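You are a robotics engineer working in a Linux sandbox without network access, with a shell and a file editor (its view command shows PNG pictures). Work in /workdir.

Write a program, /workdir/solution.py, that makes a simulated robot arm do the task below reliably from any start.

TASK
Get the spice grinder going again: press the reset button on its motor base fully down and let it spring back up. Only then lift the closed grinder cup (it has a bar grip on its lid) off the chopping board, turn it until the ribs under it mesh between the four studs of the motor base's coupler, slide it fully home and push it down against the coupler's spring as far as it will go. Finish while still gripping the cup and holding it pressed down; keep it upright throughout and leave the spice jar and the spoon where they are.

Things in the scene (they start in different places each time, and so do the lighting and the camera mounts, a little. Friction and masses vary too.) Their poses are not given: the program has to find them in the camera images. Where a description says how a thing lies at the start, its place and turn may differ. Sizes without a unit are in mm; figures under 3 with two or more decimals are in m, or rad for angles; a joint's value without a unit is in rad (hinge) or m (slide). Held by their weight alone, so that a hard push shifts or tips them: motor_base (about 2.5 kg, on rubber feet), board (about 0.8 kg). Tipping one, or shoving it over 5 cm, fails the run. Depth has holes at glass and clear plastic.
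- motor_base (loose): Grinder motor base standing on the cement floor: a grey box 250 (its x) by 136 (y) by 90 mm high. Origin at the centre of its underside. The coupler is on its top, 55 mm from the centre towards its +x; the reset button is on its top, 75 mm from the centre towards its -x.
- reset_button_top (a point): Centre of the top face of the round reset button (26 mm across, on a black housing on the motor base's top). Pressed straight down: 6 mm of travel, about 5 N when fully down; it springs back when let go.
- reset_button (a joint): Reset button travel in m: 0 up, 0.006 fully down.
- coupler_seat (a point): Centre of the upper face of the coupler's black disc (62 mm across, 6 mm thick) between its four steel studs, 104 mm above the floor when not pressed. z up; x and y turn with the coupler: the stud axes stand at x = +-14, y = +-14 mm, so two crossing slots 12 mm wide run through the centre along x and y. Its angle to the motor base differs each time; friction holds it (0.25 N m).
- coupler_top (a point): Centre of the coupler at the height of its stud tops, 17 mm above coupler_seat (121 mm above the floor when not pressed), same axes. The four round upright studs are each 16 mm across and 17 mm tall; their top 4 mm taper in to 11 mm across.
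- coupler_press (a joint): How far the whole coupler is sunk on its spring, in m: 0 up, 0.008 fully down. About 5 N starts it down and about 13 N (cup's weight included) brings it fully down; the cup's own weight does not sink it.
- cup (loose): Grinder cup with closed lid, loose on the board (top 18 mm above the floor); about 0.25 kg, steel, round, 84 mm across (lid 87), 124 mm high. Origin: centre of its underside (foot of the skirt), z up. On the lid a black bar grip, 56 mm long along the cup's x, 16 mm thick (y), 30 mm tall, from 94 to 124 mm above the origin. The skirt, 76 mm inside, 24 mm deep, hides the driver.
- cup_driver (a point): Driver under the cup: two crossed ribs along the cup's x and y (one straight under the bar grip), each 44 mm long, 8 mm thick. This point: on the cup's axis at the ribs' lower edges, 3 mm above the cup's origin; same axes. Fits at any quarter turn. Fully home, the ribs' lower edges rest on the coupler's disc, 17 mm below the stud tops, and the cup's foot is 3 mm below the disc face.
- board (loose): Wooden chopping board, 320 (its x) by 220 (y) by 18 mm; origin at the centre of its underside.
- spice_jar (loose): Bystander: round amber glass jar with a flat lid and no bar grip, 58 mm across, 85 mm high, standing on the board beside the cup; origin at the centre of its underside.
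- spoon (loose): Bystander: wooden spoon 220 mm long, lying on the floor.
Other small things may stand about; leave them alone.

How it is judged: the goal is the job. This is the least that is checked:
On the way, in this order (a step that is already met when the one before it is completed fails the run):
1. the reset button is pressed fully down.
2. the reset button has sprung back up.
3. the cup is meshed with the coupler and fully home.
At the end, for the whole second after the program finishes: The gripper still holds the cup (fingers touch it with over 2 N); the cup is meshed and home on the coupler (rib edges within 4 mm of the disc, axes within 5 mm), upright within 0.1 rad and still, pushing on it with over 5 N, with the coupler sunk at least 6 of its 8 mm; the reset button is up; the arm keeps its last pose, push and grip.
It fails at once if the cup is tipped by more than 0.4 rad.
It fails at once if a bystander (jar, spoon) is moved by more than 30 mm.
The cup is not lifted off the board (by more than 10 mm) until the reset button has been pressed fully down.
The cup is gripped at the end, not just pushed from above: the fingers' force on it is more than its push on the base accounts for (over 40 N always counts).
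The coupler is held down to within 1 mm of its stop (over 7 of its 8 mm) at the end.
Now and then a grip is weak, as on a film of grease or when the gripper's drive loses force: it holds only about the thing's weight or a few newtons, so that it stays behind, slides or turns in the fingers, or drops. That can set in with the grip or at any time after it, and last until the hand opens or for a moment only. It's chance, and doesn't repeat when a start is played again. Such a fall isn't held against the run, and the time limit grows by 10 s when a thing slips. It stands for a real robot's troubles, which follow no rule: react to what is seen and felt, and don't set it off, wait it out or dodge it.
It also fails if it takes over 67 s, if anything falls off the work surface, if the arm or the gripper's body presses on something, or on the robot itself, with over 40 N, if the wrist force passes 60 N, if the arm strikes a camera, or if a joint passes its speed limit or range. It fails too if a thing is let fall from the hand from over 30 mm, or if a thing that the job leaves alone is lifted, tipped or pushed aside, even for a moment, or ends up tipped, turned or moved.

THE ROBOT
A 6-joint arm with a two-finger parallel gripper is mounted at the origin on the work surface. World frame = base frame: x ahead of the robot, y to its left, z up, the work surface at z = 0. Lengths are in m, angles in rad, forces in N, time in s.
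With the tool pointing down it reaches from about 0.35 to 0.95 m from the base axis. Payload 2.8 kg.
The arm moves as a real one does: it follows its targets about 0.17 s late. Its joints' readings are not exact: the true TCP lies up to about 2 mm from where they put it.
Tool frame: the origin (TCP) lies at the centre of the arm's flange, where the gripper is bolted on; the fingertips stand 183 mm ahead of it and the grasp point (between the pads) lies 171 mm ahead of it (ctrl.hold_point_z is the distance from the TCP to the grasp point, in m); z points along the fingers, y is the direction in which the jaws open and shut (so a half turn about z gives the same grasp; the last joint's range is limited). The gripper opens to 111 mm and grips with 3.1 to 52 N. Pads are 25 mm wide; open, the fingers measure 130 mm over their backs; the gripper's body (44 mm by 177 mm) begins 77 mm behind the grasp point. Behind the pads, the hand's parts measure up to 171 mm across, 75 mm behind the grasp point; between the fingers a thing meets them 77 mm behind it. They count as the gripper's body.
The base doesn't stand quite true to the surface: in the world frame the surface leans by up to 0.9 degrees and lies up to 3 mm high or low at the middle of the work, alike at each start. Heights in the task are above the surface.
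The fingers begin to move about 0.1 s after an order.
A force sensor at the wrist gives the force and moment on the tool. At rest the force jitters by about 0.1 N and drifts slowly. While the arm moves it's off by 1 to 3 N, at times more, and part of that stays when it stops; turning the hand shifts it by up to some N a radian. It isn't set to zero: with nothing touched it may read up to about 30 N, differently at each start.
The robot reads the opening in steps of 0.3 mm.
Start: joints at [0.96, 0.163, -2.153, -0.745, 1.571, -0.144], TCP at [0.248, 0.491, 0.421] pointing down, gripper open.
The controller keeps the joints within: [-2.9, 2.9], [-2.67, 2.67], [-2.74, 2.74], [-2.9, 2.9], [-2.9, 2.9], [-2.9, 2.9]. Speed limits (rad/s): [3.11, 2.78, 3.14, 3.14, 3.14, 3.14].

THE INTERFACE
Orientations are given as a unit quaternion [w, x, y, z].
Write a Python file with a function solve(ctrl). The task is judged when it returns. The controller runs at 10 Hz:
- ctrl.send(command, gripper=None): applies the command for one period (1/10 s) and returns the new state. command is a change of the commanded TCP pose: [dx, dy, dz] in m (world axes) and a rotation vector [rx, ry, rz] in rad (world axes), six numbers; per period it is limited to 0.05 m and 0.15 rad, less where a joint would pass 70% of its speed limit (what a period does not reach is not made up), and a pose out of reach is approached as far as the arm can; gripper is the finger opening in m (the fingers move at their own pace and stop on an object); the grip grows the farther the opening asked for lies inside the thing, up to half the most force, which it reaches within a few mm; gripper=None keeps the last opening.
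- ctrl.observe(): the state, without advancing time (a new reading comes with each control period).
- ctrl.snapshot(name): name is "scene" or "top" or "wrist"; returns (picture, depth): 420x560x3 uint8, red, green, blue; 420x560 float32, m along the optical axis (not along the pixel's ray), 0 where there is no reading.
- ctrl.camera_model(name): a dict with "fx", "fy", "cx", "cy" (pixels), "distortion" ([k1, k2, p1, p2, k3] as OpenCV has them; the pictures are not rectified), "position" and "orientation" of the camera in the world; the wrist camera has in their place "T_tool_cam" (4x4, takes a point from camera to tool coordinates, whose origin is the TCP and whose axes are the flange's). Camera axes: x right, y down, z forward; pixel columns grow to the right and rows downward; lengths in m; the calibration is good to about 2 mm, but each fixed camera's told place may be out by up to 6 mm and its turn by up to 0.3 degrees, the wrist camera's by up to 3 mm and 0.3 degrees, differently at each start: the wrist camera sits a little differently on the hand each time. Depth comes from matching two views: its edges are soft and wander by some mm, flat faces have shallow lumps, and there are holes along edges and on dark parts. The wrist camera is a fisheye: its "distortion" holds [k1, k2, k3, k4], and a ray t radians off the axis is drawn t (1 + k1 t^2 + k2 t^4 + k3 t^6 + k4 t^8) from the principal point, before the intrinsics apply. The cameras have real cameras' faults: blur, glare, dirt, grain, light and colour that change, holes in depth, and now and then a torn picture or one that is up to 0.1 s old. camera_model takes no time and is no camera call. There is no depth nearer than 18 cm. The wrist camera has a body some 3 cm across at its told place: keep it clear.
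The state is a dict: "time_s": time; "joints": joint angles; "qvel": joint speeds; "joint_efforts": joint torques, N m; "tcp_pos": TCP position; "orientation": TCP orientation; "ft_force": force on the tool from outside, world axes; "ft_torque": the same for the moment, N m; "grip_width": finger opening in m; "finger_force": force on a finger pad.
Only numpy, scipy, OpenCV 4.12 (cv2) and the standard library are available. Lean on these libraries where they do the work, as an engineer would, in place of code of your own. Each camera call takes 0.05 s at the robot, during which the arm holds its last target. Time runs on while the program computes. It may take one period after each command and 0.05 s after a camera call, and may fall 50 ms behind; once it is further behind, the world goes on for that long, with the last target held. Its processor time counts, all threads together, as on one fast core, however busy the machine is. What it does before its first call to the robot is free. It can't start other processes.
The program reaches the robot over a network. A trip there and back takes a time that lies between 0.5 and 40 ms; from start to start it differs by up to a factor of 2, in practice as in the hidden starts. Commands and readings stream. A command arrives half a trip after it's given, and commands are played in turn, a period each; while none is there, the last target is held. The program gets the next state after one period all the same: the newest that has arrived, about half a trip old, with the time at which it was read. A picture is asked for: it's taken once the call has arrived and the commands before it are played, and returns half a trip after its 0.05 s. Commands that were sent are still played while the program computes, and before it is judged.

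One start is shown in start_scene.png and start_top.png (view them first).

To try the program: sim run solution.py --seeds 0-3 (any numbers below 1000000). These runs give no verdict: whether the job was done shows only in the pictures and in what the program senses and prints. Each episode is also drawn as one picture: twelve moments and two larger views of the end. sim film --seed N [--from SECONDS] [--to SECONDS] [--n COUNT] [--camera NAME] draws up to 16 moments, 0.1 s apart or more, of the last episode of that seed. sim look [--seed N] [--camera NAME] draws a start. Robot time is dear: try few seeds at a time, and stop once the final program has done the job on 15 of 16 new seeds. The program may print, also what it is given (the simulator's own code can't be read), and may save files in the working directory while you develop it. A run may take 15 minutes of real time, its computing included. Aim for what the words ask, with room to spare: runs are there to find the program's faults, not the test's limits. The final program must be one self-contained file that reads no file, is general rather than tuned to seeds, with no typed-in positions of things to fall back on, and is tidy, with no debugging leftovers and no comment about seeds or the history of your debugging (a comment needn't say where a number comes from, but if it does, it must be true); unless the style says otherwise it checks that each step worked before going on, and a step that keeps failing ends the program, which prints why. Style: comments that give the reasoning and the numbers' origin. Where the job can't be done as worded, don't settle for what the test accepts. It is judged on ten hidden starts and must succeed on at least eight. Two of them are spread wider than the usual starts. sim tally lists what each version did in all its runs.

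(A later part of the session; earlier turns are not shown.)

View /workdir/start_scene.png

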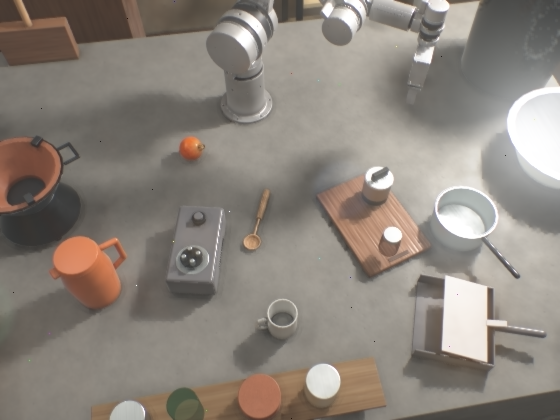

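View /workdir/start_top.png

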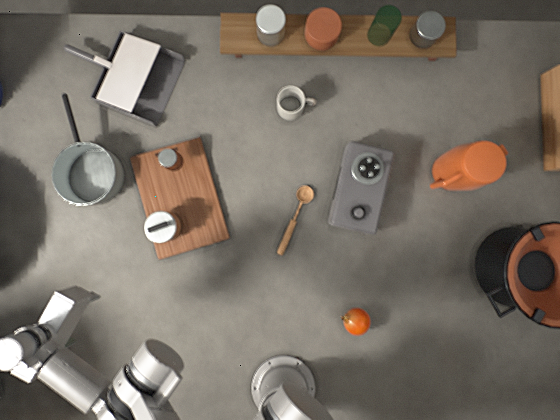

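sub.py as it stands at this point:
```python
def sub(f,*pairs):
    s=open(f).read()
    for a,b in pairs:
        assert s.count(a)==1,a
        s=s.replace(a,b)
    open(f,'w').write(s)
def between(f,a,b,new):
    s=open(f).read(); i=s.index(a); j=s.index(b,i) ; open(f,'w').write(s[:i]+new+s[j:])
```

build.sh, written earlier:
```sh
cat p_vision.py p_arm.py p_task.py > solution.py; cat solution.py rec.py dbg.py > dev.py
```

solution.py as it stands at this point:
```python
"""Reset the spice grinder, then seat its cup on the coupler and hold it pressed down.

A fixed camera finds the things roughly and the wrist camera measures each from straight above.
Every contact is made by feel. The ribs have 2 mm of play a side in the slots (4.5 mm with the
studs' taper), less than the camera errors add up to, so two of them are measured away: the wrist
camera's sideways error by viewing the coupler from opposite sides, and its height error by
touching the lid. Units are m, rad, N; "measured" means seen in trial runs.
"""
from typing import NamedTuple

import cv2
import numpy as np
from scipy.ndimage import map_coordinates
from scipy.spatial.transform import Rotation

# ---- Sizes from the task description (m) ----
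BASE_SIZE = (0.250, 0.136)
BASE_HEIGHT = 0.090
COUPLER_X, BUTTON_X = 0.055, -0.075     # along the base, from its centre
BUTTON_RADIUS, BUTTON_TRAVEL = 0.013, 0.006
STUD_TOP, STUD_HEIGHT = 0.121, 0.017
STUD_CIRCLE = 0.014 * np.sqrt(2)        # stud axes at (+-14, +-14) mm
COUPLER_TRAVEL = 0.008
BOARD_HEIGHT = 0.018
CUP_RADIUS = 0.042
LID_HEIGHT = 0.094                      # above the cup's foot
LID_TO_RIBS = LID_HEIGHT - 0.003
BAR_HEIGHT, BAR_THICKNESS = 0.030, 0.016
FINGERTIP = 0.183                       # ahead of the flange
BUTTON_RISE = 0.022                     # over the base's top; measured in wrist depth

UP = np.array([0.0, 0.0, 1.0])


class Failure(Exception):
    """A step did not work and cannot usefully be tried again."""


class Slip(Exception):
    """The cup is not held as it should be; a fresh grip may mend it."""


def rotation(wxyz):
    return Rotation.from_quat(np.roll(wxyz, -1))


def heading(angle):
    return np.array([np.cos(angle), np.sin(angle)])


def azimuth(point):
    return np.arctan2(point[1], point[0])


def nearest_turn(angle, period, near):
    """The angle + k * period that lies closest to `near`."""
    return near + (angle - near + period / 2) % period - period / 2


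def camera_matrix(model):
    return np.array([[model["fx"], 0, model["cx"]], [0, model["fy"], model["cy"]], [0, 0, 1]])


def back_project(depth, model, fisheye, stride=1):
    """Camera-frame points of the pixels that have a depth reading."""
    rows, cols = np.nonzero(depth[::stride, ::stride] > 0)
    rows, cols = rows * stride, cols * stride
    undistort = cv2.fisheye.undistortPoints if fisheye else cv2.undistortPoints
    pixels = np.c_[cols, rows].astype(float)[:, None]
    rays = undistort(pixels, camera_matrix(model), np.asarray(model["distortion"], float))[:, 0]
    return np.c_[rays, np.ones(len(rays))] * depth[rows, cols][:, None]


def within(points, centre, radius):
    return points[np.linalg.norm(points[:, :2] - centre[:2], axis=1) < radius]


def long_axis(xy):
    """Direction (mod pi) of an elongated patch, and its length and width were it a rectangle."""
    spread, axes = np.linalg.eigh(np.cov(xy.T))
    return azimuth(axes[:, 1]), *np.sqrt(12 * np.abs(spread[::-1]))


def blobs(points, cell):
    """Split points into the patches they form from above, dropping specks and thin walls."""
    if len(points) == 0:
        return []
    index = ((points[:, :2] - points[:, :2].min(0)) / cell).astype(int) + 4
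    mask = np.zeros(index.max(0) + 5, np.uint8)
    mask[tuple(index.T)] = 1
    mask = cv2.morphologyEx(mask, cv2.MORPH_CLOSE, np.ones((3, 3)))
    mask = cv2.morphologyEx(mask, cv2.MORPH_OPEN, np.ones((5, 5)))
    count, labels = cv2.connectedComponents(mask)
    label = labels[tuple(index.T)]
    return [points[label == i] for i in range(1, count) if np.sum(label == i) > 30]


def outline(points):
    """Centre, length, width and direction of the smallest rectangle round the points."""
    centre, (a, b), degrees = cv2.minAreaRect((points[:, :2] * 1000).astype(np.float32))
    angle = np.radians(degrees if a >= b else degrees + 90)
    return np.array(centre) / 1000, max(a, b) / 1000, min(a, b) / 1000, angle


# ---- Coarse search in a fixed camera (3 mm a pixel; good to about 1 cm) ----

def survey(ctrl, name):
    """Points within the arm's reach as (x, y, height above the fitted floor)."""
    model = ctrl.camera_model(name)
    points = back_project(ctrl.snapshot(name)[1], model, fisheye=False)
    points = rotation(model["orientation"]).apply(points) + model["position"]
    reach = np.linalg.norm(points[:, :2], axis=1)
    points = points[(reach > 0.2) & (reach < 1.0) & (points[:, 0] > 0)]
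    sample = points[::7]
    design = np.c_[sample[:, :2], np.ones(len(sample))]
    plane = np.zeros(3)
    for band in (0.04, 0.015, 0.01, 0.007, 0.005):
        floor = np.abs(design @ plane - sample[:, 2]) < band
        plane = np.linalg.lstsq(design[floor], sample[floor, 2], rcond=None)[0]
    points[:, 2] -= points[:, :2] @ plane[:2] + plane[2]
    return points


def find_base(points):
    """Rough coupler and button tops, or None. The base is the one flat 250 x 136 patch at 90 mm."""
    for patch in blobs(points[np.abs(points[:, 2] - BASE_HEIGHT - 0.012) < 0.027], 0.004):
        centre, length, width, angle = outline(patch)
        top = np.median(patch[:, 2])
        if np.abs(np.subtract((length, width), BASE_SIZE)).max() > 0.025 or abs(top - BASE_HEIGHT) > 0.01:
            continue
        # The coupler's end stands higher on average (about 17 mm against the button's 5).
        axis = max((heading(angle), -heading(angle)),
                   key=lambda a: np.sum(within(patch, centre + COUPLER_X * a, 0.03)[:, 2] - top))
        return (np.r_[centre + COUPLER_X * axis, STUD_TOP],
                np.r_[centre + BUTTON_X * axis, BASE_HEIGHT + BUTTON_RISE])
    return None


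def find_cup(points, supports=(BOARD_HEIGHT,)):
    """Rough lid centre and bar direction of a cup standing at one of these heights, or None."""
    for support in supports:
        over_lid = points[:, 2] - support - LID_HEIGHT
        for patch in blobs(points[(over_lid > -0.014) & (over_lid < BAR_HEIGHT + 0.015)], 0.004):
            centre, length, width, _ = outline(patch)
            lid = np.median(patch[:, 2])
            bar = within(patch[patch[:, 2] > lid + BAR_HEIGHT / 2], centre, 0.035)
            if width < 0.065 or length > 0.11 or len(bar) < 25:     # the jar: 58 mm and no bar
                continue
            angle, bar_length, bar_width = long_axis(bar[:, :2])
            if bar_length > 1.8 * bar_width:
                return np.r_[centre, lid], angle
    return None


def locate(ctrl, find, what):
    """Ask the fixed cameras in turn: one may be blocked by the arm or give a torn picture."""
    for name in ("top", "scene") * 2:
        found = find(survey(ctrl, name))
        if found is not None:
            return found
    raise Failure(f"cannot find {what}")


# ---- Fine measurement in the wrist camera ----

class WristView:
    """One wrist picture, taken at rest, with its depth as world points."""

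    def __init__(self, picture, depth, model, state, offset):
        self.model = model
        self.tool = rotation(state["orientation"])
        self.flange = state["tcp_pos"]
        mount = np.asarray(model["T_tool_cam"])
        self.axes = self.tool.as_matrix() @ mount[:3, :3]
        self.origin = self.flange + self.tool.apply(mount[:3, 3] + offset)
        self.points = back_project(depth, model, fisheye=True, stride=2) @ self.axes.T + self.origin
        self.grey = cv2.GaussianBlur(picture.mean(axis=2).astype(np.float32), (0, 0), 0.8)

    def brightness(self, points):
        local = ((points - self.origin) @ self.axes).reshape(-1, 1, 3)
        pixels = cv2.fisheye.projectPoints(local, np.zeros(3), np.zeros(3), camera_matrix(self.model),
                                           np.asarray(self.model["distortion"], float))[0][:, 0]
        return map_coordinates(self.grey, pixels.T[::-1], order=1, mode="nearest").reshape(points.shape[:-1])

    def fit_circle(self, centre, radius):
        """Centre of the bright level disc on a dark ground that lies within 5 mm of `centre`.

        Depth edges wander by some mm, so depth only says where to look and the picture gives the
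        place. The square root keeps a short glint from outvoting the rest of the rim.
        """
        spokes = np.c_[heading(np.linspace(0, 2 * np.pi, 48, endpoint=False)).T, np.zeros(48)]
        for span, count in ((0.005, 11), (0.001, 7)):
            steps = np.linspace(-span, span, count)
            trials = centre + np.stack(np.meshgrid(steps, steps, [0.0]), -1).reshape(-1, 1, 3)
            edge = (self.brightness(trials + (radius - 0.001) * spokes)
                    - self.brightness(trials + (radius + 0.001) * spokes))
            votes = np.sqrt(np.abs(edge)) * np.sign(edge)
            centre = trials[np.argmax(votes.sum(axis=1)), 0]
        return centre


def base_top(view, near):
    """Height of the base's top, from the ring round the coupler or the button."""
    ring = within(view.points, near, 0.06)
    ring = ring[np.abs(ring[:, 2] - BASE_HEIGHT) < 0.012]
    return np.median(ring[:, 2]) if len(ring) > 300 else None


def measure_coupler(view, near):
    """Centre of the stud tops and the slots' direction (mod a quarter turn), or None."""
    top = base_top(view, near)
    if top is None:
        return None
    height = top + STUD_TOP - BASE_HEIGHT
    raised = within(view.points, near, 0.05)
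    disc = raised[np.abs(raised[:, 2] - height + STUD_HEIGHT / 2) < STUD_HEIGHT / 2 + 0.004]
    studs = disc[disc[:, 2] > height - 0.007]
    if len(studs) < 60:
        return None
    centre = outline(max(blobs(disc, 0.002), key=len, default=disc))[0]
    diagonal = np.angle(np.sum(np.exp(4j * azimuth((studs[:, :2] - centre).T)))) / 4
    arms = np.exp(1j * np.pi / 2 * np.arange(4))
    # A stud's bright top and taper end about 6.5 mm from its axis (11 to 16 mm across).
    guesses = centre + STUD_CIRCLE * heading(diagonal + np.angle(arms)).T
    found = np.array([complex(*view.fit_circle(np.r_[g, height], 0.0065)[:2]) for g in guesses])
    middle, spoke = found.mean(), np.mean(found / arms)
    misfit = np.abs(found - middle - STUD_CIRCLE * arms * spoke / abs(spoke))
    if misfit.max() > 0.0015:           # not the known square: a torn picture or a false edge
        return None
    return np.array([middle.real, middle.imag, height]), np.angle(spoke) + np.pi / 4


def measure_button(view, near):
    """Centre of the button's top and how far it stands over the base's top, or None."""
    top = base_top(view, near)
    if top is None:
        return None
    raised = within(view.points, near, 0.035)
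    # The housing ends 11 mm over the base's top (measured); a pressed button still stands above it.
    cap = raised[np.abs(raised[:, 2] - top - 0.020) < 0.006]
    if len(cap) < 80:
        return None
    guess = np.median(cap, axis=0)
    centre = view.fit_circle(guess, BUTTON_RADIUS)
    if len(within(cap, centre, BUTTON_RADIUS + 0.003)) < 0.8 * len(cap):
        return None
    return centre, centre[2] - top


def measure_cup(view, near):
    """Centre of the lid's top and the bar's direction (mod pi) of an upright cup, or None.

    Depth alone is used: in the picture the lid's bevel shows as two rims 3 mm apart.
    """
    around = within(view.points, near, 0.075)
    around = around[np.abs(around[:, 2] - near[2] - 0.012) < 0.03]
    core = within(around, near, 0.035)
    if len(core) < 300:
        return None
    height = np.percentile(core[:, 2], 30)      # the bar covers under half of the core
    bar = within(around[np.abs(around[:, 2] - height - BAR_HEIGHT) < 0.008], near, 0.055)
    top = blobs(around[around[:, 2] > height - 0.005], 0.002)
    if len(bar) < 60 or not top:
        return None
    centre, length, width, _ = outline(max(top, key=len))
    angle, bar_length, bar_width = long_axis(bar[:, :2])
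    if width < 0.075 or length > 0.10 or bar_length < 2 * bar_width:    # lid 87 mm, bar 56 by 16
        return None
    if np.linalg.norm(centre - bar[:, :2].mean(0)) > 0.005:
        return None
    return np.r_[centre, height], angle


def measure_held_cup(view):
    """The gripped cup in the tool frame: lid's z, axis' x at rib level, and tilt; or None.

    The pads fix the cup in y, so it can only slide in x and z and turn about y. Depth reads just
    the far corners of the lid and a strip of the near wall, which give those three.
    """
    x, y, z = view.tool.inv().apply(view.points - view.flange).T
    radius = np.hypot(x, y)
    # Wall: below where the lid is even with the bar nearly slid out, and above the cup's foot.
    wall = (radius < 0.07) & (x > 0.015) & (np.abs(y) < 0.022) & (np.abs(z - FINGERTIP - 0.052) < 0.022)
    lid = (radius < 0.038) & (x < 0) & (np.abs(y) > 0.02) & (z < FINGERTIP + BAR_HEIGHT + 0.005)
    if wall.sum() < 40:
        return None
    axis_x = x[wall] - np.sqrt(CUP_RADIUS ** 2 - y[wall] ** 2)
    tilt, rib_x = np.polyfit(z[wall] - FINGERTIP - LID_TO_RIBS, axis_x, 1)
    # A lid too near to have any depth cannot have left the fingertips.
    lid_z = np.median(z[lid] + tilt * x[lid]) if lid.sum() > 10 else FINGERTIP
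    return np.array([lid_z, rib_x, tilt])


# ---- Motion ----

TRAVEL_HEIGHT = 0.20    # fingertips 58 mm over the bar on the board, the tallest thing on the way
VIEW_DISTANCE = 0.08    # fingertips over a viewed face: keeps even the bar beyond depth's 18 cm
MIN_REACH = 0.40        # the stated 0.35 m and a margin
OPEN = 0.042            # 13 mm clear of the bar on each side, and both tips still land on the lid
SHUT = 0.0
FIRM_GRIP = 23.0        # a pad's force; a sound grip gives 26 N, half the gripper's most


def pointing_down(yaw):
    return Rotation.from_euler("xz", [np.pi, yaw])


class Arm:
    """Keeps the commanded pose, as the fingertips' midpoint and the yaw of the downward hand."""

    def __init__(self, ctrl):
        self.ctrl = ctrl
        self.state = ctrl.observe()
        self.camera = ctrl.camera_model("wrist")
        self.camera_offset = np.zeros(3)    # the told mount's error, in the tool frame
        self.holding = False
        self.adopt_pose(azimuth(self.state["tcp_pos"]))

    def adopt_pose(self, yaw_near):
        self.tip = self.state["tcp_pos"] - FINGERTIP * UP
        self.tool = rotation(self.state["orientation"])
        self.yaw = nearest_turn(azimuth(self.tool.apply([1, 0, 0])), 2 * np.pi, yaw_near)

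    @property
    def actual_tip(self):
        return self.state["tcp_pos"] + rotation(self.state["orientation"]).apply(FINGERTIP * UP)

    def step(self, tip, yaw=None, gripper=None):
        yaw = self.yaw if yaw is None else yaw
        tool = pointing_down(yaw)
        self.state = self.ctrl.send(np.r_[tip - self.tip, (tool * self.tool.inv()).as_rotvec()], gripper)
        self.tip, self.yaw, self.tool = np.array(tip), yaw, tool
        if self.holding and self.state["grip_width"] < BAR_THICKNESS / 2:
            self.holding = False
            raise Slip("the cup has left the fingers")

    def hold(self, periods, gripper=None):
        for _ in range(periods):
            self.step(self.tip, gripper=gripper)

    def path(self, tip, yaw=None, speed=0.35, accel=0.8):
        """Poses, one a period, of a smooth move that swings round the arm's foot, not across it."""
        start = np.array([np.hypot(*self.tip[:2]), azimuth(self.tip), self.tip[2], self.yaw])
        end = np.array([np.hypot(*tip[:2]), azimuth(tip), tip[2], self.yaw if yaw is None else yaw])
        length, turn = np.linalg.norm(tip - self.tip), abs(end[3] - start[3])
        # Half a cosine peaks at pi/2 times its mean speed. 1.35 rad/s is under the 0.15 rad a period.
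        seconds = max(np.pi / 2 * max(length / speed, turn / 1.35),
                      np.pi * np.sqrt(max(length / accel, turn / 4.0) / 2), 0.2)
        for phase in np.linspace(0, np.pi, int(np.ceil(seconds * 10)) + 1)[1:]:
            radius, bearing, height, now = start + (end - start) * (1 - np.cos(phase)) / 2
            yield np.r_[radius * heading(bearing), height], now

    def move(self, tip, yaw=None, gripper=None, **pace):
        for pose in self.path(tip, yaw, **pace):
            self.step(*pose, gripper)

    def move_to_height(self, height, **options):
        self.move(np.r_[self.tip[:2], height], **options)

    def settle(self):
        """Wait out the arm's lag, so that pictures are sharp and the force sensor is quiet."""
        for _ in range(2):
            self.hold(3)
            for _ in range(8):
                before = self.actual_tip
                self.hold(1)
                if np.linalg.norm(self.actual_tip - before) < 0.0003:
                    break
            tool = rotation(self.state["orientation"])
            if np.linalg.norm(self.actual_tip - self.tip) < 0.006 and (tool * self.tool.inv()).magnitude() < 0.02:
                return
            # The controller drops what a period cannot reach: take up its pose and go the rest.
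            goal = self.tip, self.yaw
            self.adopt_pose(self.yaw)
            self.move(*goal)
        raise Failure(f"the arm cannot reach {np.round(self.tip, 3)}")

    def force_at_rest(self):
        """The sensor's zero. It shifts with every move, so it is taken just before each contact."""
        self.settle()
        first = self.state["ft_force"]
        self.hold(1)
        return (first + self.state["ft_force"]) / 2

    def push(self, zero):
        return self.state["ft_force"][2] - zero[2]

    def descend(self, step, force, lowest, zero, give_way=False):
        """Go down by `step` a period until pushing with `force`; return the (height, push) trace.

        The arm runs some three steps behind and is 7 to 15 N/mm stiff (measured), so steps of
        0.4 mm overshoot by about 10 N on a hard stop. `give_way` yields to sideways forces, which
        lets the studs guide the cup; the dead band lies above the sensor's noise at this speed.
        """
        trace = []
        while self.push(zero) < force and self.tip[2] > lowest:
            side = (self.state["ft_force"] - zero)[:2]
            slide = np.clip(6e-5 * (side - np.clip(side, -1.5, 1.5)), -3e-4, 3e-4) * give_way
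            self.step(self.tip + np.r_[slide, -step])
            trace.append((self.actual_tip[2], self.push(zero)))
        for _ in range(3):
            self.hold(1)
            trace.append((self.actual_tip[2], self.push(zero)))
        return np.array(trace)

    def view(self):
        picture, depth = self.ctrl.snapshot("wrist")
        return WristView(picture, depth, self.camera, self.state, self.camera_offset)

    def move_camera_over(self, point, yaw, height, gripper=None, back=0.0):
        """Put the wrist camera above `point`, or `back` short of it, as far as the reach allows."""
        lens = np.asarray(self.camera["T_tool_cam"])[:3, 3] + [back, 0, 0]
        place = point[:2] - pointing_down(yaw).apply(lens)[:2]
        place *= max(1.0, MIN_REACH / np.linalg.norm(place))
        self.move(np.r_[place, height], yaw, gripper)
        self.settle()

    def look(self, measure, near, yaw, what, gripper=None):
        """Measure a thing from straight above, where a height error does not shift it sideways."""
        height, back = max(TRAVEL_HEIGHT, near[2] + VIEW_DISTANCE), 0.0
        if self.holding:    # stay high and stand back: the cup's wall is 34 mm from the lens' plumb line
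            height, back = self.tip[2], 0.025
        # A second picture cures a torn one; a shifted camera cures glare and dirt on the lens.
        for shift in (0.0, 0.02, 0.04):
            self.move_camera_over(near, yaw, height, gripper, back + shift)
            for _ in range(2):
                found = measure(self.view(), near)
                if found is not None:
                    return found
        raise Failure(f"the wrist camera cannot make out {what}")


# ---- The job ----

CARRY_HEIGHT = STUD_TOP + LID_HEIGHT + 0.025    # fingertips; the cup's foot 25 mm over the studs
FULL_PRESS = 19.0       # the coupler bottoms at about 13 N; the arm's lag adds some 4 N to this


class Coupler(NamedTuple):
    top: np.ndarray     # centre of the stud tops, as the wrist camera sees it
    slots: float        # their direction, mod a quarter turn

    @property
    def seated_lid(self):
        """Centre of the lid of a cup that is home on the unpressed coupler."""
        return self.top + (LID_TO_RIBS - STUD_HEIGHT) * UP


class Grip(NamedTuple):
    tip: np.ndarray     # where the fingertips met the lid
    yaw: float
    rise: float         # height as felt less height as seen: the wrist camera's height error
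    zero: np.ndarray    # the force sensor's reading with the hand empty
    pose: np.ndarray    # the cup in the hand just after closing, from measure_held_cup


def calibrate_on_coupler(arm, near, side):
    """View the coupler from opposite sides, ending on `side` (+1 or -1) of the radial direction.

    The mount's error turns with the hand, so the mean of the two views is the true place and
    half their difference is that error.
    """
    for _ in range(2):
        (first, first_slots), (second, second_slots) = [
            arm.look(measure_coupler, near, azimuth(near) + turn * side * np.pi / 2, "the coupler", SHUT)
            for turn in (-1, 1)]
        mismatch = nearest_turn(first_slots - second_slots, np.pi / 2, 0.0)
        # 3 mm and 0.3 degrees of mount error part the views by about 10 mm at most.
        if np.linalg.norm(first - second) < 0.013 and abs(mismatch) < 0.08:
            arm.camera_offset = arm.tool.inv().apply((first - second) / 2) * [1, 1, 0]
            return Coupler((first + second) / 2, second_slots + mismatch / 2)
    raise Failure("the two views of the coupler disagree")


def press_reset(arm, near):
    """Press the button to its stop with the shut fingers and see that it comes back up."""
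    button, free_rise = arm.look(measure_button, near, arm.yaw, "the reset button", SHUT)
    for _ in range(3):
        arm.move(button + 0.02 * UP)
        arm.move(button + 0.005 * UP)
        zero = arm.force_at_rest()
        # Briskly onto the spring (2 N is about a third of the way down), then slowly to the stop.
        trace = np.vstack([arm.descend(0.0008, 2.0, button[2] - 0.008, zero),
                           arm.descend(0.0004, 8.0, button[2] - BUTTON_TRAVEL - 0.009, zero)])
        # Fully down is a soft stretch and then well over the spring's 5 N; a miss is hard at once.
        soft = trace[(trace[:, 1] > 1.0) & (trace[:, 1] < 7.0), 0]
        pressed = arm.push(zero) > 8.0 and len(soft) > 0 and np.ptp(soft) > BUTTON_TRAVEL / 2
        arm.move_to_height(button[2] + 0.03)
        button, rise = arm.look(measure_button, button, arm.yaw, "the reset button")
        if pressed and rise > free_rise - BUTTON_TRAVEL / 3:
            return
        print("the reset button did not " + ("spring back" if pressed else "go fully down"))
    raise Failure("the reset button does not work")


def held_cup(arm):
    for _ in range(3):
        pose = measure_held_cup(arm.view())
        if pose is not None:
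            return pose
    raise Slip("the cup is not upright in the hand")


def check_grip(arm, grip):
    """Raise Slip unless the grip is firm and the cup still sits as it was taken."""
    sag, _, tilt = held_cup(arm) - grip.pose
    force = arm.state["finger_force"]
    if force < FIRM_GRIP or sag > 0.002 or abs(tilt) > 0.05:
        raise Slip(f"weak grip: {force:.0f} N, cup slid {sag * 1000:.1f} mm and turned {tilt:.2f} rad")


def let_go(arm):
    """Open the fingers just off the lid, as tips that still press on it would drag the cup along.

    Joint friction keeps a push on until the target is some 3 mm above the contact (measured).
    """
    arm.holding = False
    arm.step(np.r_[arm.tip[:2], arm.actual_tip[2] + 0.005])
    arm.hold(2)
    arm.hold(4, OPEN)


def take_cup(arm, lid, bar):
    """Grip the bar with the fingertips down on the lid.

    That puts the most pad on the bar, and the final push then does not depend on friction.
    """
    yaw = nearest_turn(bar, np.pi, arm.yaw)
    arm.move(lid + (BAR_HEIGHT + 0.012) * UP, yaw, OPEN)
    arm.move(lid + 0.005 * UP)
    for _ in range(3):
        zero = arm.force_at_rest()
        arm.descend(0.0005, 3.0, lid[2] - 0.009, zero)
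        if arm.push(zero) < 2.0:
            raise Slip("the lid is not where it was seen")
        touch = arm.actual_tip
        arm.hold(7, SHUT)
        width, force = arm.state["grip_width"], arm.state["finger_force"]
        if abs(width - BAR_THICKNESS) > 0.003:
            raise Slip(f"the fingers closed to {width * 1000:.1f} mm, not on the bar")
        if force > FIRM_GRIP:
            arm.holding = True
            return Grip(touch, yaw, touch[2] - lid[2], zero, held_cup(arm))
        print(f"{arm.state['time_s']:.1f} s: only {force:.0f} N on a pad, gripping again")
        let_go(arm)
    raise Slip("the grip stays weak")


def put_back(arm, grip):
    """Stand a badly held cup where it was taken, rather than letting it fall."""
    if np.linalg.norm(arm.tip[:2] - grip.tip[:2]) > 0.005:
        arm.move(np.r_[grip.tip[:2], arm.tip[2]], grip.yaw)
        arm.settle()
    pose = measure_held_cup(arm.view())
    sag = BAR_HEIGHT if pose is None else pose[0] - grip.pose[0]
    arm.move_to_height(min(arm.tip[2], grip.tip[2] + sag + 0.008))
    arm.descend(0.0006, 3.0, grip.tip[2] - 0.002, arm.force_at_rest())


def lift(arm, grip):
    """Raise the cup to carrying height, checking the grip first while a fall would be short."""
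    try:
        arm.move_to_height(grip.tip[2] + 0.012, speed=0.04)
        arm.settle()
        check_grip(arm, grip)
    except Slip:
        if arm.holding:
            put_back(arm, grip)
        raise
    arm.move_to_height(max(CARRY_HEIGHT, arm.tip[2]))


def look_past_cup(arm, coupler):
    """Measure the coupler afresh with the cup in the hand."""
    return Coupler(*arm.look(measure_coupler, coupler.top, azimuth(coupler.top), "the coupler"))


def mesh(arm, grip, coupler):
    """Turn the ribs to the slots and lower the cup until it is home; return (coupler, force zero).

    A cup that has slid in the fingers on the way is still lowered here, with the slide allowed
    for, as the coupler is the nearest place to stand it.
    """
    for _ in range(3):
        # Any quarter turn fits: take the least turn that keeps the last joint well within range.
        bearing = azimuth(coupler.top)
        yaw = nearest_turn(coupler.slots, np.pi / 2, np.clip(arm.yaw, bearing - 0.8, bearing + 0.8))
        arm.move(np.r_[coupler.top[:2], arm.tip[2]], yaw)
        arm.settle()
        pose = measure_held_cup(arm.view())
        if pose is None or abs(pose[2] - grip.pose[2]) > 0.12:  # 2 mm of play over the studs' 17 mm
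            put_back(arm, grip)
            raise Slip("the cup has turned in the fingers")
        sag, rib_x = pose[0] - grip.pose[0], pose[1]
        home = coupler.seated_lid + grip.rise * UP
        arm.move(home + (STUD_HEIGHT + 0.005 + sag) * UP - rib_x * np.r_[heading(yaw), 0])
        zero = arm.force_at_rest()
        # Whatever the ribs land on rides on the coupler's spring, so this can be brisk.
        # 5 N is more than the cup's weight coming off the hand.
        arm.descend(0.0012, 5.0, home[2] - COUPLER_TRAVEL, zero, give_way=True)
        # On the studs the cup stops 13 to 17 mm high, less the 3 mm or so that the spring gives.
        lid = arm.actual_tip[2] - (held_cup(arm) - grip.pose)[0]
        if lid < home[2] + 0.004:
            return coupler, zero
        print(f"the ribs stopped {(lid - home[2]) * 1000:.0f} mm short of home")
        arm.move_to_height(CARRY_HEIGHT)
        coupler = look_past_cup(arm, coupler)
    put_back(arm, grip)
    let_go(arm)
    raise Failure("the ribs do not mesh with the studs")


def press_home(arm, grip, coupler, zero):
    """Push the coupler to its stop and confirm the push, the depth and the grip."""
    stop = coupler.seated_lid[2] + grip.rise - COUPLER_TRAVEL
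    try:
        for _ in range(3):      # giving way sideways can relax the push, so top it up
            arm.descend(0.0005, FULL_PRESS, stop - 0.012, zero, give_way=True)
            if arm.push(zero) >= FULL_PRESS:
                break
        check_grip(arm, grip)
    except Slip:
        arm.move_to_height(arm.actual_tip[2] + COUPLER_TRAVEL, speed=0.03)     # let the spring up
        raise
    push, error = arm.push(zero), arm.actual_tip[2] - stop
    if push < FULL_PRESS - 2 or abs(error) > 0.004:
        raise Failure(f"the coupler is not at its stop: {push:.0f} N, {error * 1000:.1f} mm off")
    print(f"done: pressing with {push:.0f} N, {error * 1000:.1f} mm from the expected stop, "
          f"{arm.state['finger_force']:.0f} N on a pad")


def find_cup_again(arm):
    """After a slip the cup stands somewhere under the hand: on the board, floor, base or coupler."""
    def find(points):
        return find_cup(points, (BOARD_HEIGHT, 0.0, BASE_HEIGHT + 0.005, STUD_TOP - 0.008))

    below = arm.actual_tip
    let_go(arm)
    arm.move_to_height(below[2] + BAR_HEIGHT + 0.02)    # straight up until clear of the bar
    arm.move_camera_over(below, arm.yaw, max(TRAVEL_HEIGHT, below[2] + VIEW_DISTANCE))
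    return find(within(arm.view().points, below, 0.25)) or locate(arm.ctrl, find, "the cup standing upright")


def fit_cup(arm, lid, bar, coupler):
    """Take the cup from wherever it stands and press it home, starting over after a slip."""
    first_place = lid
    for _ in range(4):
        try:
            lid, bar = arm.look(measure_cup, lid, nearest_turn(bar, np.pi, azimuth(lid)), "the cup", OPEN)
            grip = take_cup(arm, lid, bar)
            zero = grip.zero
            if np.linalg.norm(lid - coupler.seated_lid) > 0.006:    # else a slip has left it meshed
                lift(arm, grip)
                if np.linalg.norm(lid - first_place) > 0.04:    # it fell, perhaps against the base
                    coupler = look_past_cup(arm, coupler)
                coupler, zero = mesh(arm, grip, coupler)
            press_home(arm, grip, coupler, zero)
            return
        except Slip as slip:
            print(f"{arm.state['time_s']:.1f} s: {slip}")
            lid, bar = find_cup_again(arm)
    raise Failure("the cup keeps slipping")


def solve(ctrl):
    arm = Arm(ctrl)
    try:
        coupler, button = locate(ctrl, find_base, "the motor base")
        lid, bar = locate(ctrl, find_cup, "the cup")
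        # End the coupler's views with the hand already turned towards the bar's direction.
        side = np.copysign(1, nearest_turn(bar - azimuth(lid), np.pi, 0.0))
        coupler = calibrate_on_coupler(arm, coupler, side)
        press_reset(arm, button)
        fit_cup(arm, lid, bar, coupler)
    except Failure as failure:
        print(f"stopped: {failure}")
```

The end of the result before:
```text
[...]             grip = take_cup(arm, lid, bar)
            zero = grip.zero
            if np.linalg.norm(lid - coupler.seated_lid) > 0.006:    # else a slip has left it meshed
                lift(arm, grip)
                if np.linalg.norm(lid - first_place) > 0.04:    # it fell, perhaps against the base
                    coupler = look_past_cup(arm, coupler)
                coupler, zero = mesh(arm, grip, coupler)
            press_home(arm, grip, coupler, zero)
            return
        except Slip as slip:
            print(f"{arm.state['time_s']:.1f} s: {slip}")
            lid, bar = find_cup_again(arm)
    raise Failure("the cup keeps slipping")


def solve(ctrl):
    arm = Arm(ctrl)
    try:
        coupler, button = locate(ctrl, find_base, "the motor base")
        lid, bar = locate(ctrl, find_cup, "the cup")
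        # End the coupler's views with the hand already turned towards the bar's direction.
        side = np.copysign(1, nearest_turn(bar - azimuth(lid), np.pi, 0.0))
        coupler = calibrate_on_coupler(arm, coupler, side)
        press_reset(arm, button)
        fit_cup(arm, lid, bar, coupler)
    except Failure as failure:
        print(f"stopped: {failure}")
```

```bash
cd /workdir; cat > t4.py <<'E'
from solution import *
import pickle
for n in range(1,21):
    L=pickle.load(open(f'data/r{n}.pkl','rb')); o=[]
    for nm,i,(im,dp),m in L['snaps']:
        if nm!='wrist' or abs(L['states'][i-1]['grip_width']-.016)>.002: continue
        view=WristView(im,dp,m,L['states'][i-1],np.zeros(3))
        x,y,z=view.tool.inv().apply(view.points-view.flange).T; radius=np.hypot(x,y)
        wall = (radius < 0.07) & (x > 0.015) & (np.abs(y) < 0.022) & (np.abs(z - FINGERTIP - 0.052) < 0.022)
        lid = (radius < 0.038) & (x < 0) & (np.abs(y) > 0.02) & (z < FINGERTIP + BAR_HEIGHT + 0.005)
        o.append((int(wall.sum()),int(lid.sum())))
    ff=[s['finger_force'] for s in L['states'] if abs(s['grip_width']-.016)<.002 and s['tcp_pos'][2]>.41]
    print(n,o,np.round([min(ff),max(ff)],1) if ff else '', sum('None' in t for t in L['txt']))
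E
python3 t4.py
```

```text
1 [(194, 92), (196, 99), (198, 99), (195, 95), (189, 87)] [28.1 28.1] 0
2 [(234, 256), (232, 276), (231, 258), (231, 264), (215, 241)] [26.9 26.9] 0
3 [(179, 320), (177, 327), (184, 328), (172, 316), (175, 313)] [29. 29.] 0
4 [(203, 145), (202, 142), (196, 143), (193, 142), (191, 150), (184, 137)] [28.4 28.4] 0
5 [(209, 293), (208, 300), (209, 298), (209, 311), (207, 296)] [27.3 27.3] 0
6 [(200, 113), (200, 134), (197, 136), (210, 130), (198, 122)] [29.5 29.6] 0
7 [(177, 310), (182, 316), (181, 321), (183, 298), (188, 296)] [29.9 29.9] 0
8 [(194, 56), (187, 56), (186, 52), (190, 51), (184, 57)] [27.  27.1] 0
9 [(193, 132), (189, 134), (185, 132), (194, 107), (165, 60)] [26. 26.] 0
10 [(178, 24), (184, 25), (178, 24), (179, 31), (167, 24)] [28.1 28.2] 0
11 [(208, 78), (210, 81), (201, 76), (205, 87), (209, 76)] [26.9 26.9] 0
12 [(217, 163), (199, 453), (197, 451), (215, 164), (214, 178), (205, 171), (206, 178), (213, 170), (209, 154)] [26. 26.] 0
13 [(205, 215), (208, 214), (207, 218), (208, 216), (198, 209)] [26. 26.] 0
14 [(222, 119), (215, 126), (223, 118), (218, 125), (207, 102)] [26.1 26.1] 0
15 [(189, 59), (180, 69), (171, 72), (175, 64), (171, 59)] [27.4 27.4] 0
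16 [(207, 120), (204, 125), (199, 119), (203, 109), (197, 113)] [27.8 27.8] 0
17 [(192, 160), (204, 164)] [ 0.  26.6] 0
18 [(200, 96), (203, 95), (195, 102), (170, 415), (147, 413), (204, 118), (189, 108)] [28.3 28.3] 0
19 [(188, 174), (187, 175), (190, 176), (186, 177), (178, 160), (187, 208), (177, 171)] [26.2 26.2] 0
20 [(210, 167), (208, 164), (212, 167), (205, 155), (205, 160), (208, 168), (214, 171), (193, 152)] [26.2 26.4] 0
```

```bash
cd /workdir; python3 - <<'E'
from sub import *
sub('p_vision.py',('''    # A lid too near to have any depth cannot have left the fingertips.
    lid_z = np.median(z[lid] + tilt * x[lid]) if lid.sum() > 10 else FINGERTIP
''','''    # Depth's near limit takes the last of the lid when it reads about 4 mm short of the fingertips.
    lid_z = np.median(z[lid] + tilt * x[lid]) if lid.sum() > 10 else FINGERTIP - 0.004
'''),
("    # Wall: below where the lid is even with the bar nearly slid out, and above the cup's foot.","    # The wall's strip starts below the lid of a cup that has nearly slid out and ends above the foot."),
('''    # A stud's bright top and taper end about 6.5 mm from its axis (11 to 16 mm across).
    guesses = centre + STUD_CIRCLE * heading(diagonal + np.angle(arms)).T
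''','''    guesses = centre + STUD_CIRCLE * heading(diagonal + np.angle(arms)).T
    # A stud looks bright out to about 6.5 mm from its axis, partway down its taper (measured).
'''),
('''    middle, spoke = found''','''    # Least-squares square through the four, as complex numbers: middle + spoke * (1, i, -1, -i).
    middle, spoke = found'''))
sub('p_task.py',
('''def held_cup(arm):
    for _ in range(3):
        pose = measure_held_cup(arm.view())
        if pose is not None:
            return pose
    raise Slip("the cup is not upright in the hand")
''','''def try_held_cup(arm):
    """The cup's pose in the hand, or None if three pictures in a row do not show its wall."""
    poses = (measure_held_cup(arm.view()) for _ in range(3))
    return next((pose for pose in poses if pose is not None), None)


def held_cup(arm):
    pose = try_held_cup(arm)
    if pose is None:
        raise Slip("the cup is not upright in the hand")
    return pose
'''),
('''    pose = measure_held_cup(arm.view())
    sag = BAR''','''    pose = try_held_cup(arm)
    sag = BAR'''),
('''        pose = measure_held_cup(arm.view())
        if pose is None or''','''        pose = try_held_cup(arm)
        if pose is None or'''),
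('arm.step(np.r_[arm.tip[:2], arm.actual_tip[2] + 0.005])','arm.step(np.r_[arm.tip[:2], max(arm.tip[2], arm.actual_tip[2] + 0.005)])'),
('''    force = arm.state["finger_force"]
    if force <''','''    force = arm.state["finger_force"]
    # A sound grip reads within about 1 mm and 0.03 rad, even under the final push (measured).
    if force <'''),
('''    push, error = arm''','''    # 4 mm allows for the errors in the expected height; ribs on the studs would be 13 mm or more off.
    push, error = arm'''),
)
E
sh build.sh; sim run solution.py --seeds 200-215 | grep -v drawn
```

```text
seed 200: ran (34.13 s)
  peaks (forces smoothed over 0.04 s; joint_speed as a share of its limit): {'wrist_N': 22.67, 'joint_speed': 0.45}
  printed:
    done: pressing with 24 N, -0.8 mm from the expected stop, 32 N on a pad
seed 201: ran (34.47 s)
  peaks (forces smoothed over 0.04 s; joint_speed as a share of its limit): {'wrist_N': 23.69, 'joint_speed': 0.45}
  printed:
    done: pressing with 23 N, -0.5 mm from the expected stop, 29 N on a pad
seed 202: ran (33.83 s)
  peaks (forces smoothed over 0.04 s; joint_speed as a share of its limit): {'wrist_N': 28.27, 'joint_speed': 0.45}
  printed:
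    done: pressing with 25 N, -1.0 mm from the expected stop, 32 N on a pad
seed 203: ran (32.04 s)
  peaks (forces smoothed over 0.04 s; joint_speed as a share of its limit): {'wrist_N': 24.22, 'joint_speed': 0.45}
  printed:
    done: pressing with 25 N, -1.2 mm from the expected stop, 29 N on a pad
seed 204: ran (33.67 s)
  peaks (forces smoothed over 0.04 s; joint_speed as a share of its limit): {'wrist_N': 22.28, 'joint_speed': 0.45}
  printed:
    done: pressing with 23 N, -0.3 mm from the expected stop, 29 N on a pad
seed 205: ran (35.27 s)
  peaks (forces smoothed over 0.04 s; joint_speed as a share of its limit): {'wrist_N': 26.65, 'joint_speed': 0.45}
  printed:
    done: pressing with 25 N, -0.5 mm from the expected stop, 31 N on a pad
seed 206: ran (34.59 s)
  peaks (forces smoothed over 0.04 s; joint_speed as a share of its limit): {'wrist_N': 25.53, 'joint_speed': 0.46}
  printed:
    done: pressing with 24 N, -0.7 mm from the expected stop, 31 N on a pad
seed 207: ran (35.73 s)
  peaks (forces smoothed over 0.04 s; joint_speed as a share of its limit): {'wrist_N': 27.73, 'joint_speed': 0.46}
  printed:
    done: pressing with 26 N, -1.0 mm from the expected stop, 38 N on a pad
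seed 208: ran (34.23 s)
  peaks (forces smoothed over 0.04 s; joint_speed as a share of its limit): {'wrist_N': 25.87, 'joint_speed': 0.46}
  printed:
    done: pressing with 26 N, -1.1 mm from the expected stop, 32 N on a pad
seed 209: ran (36.83 s)
  peaks (forces smoothed over 0.04 s; joint_speed as a share of its limit): {'wrist_N': 25.5, 'joint_speed': 0.45}
  printed:
    done: pressing with 25 N, -0.5 mm from the expected stop, 31 N on a pad
seed 210: ran (49.41 s)
  peaks (forces smoothed over 0.04 s; joint_speed as a share of its limit): {'wrist_N': 29.63, 'joint_speed': 0.46}
  printed:
    23.5 s: only 19 N on a pad, gripping again
    37.9 s: weak grip: 26 N, cup slid 3.8 mm and turned -0.02 rad
    done: pressing with 26 N, 1.2 mm from the expected stop, 31 N on a pad
seed 211: ran (35.23 s)
  peaks (forces smoothed over 0.04 s; joint_speed as a share of its limit): {'wrist_N': 25.3, 'joint_speed': 0.45}
  printed:
    done: pressing with 26 N, -1.1 mm from the expected stop, 30 N on a pad
seed 212: ran (35.83 s)
  peaks (forces smoothed over 0.04 s; joint_speed as a share of its limit): {'wrist_N': 29.94, 'joint_speed': 0.46}
  printed:
    done: pressing with 27 N, -1.2 mm from the expected stop, 37 N on a pad
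seed 213: ran (35.03 s)
  peaks (forces smoothed over 0.04 s; joint_speed as a share of its limit): {'wrist_N': 27.94, 'joint_speed': 0.45}
  printed:
    done: pressing with 24 N, -0.5 mm from the expected stop, 29 N on a pad
seed 214: ran (34.42 s)
  peaks (forces smoothed over 0.04 s; joint_speed as a share of its limit): {'wrist_N': 25.09, 'joint_speed': 0.45}
  printed:
    done: pressing with 24 N, -0.6 mm from the expected stop, 32 N on a pad
seed 215: ran (34.4 s)
  peaks (forces smoothed over 0.04 s; joint_speed as a share of its limit): {'wrist_N': 25.33, 'joint_speed': 0.46}
  printed:
    done: pressing with 26 N, -0.6 mm from the expected stop, 34 N on a pad
16 run
```

```bash
cd /workdir; python3 - <<'E'
import cv2,glob,numpy as np
T=[]
for s in range(200,216):
    im=cv2.imread(glob.glob(f'pics/film_*_{s}.png')[0])
    T.append(np.hstack([im[0:225,0:300],im[450:675,900:1200],cv2.resize(im[675:,:600],(300,225),interpolation=cv2.INTER_AREA)]))
cv2.imwrite('a.png',np.vstack([np.hstack(T[i:i+2]) for i in range(0,16,2)]))
E
cp pics/film_*_210.png b.png; sim tally; python3 -m pyflakes solution.py 2>&1 | head; grep -nE 'seed|pickle|open\(' solution.py
```

View /workdir/a.png

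View /workdir/b.png

```text
version 1, probe.py: 8 runs, on seeds 0-7; peak wrist force 0 N, highest fall 0 mm, largest shift of a thing to be left alone 0 mm
version 2, probe2.py: 3 runs, on seeds 1,3,6; peak wrist force 1 N, highest fall 0 mm, largest shift of a thing to be left alone 0 mm
version 3, dev.py: 1 runs, on seeds 0; peak wrist force 26 N, highest fall 0 mm, largest shift of a thing to be left alone 0 mm
version 4, dev.py: 4 runs, on seeds 1-4; peak wrist force 27 N, highest fall 0 mm, largest shift of a thing to be left alone 0 mm
version 5, dev.py: 12 runs, on seeds 10-21; peak wrist force 29 N, highest fall 0 mm, largest shift of a thing to be left alone 0 mm
version 6, inj1.py: 1 runs, on seeds 31; peak wrist force 22 N, highest fall 129 mm, largest shift of a thing to be left alone 27 mm
version 7, inj2.py: 1 runs, on seeds 32; peak wrist force 28 N, highest fall 15 mm, largest shift of a thing to be left alone 0 mm
version 8, inj3.py: 1 runs, on seeds 33; peak wrist force 25 N, highest fall 0 mm, largest shift of a thing to be left alone 0 mm
version 9, inj4.py: 1 runs, on seeds 34; peak wrist force 28 N, highest fall 0 mm, largest shift of a thing to be left alone 0 mm
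version 10, probe3.py: 24 runs, on seeds 100-123; peak wrist force 0 N, highest fall 0 mm, largest shift of a thing to be left alone 0 mm
version 11, solution.py as it stands: 16 runs, on seeds 200-215; peak wrist force 30 N, highest fall 0 mm, largest shift of a thing to be left alone 0 mm
```

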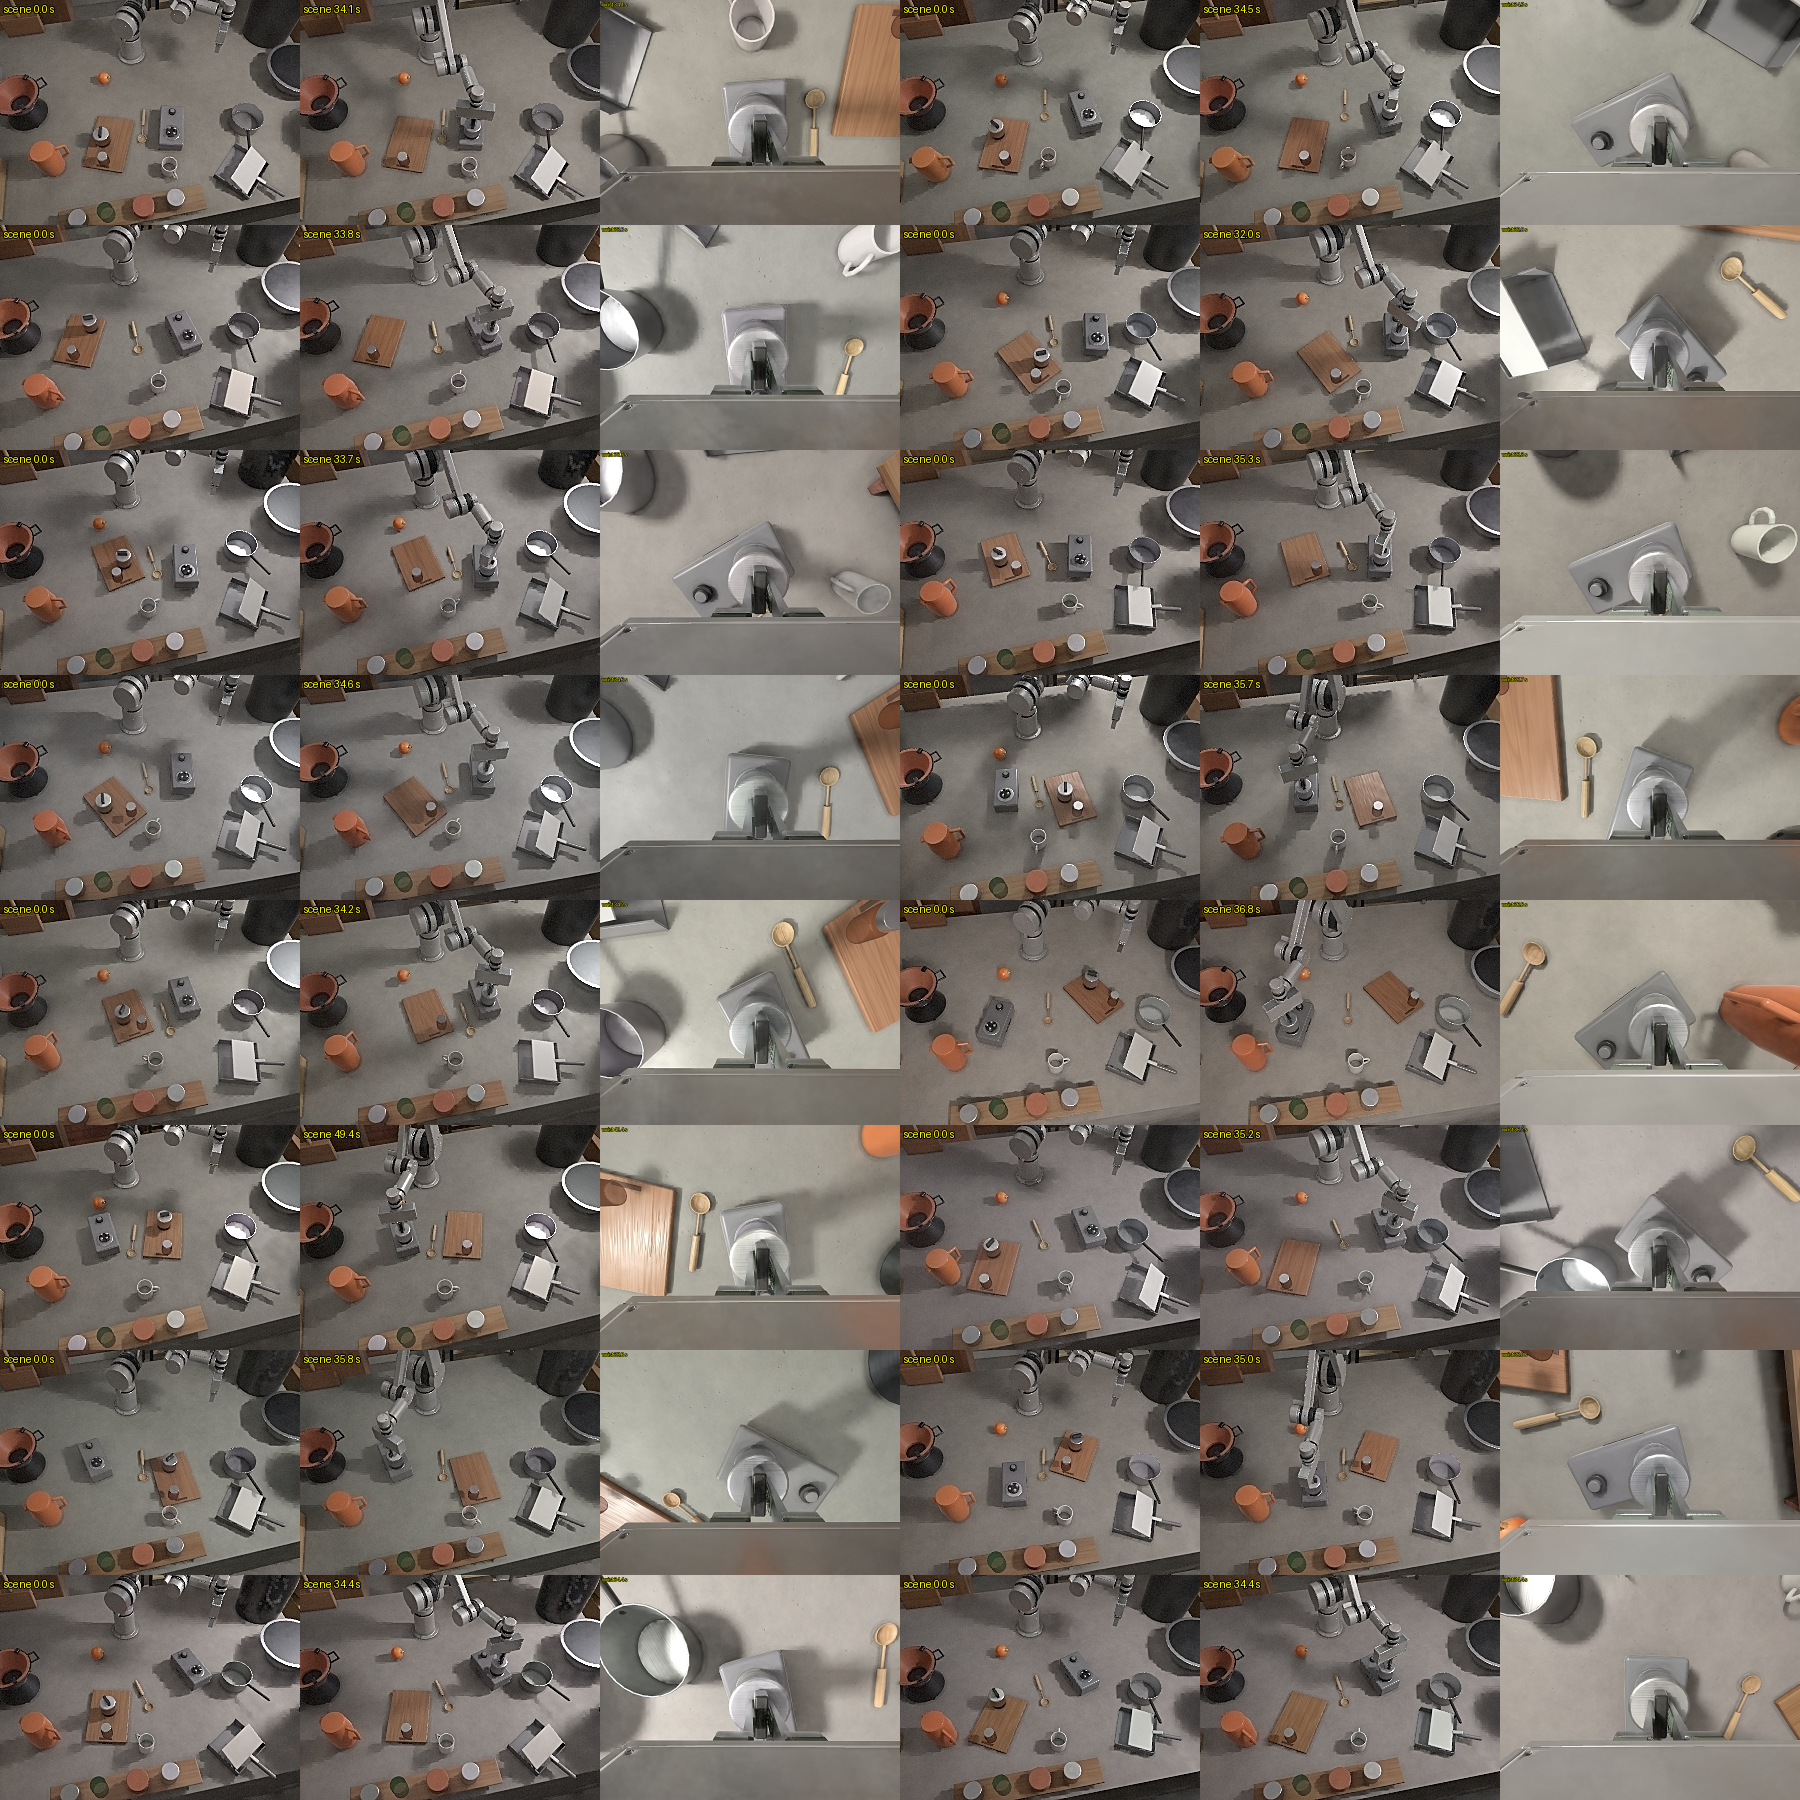

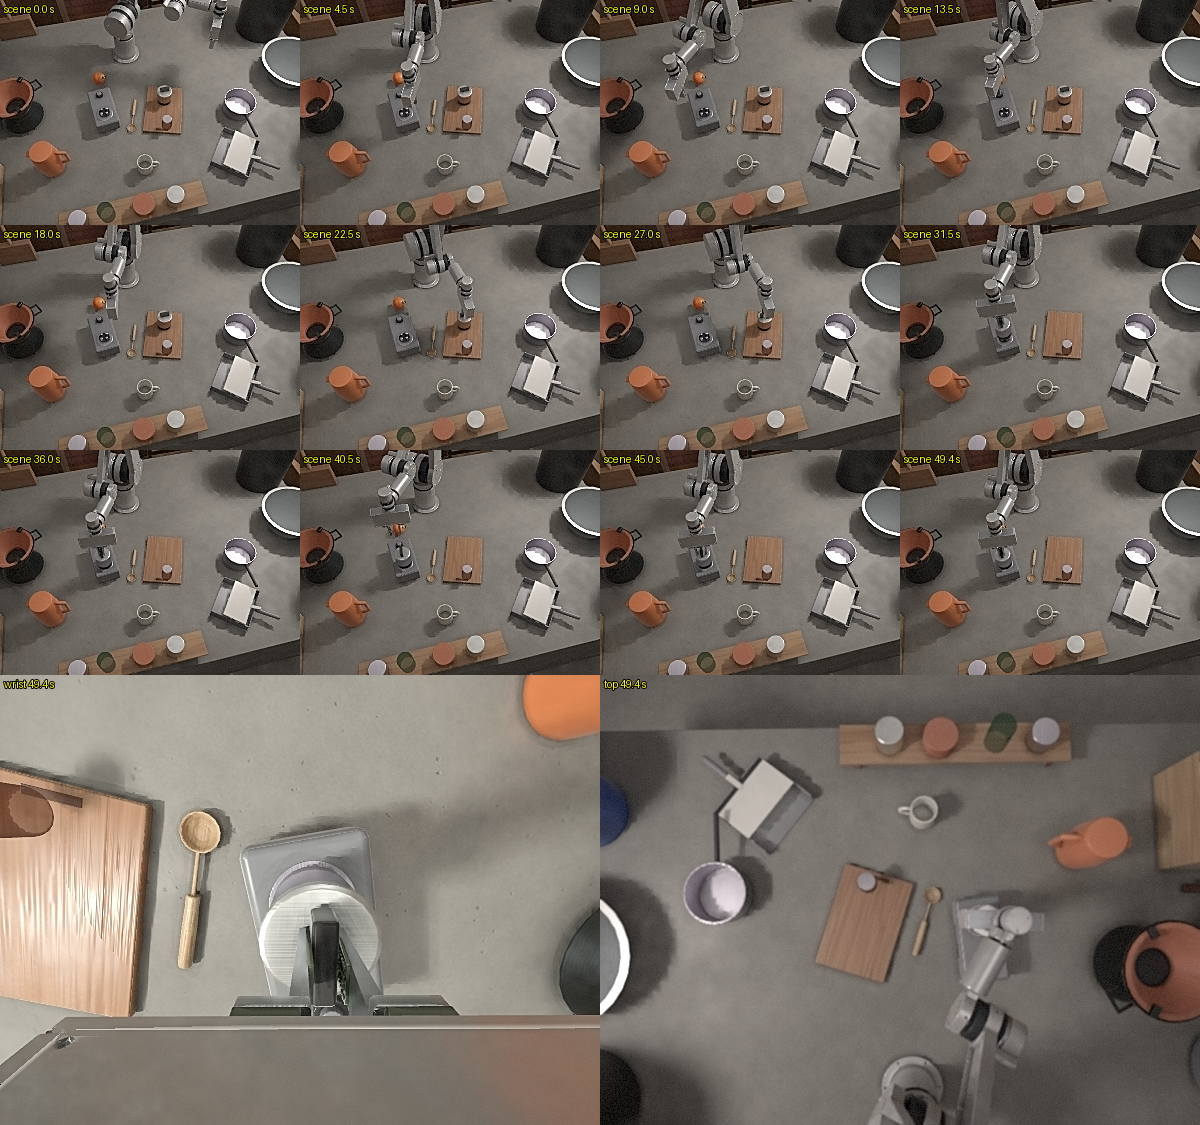

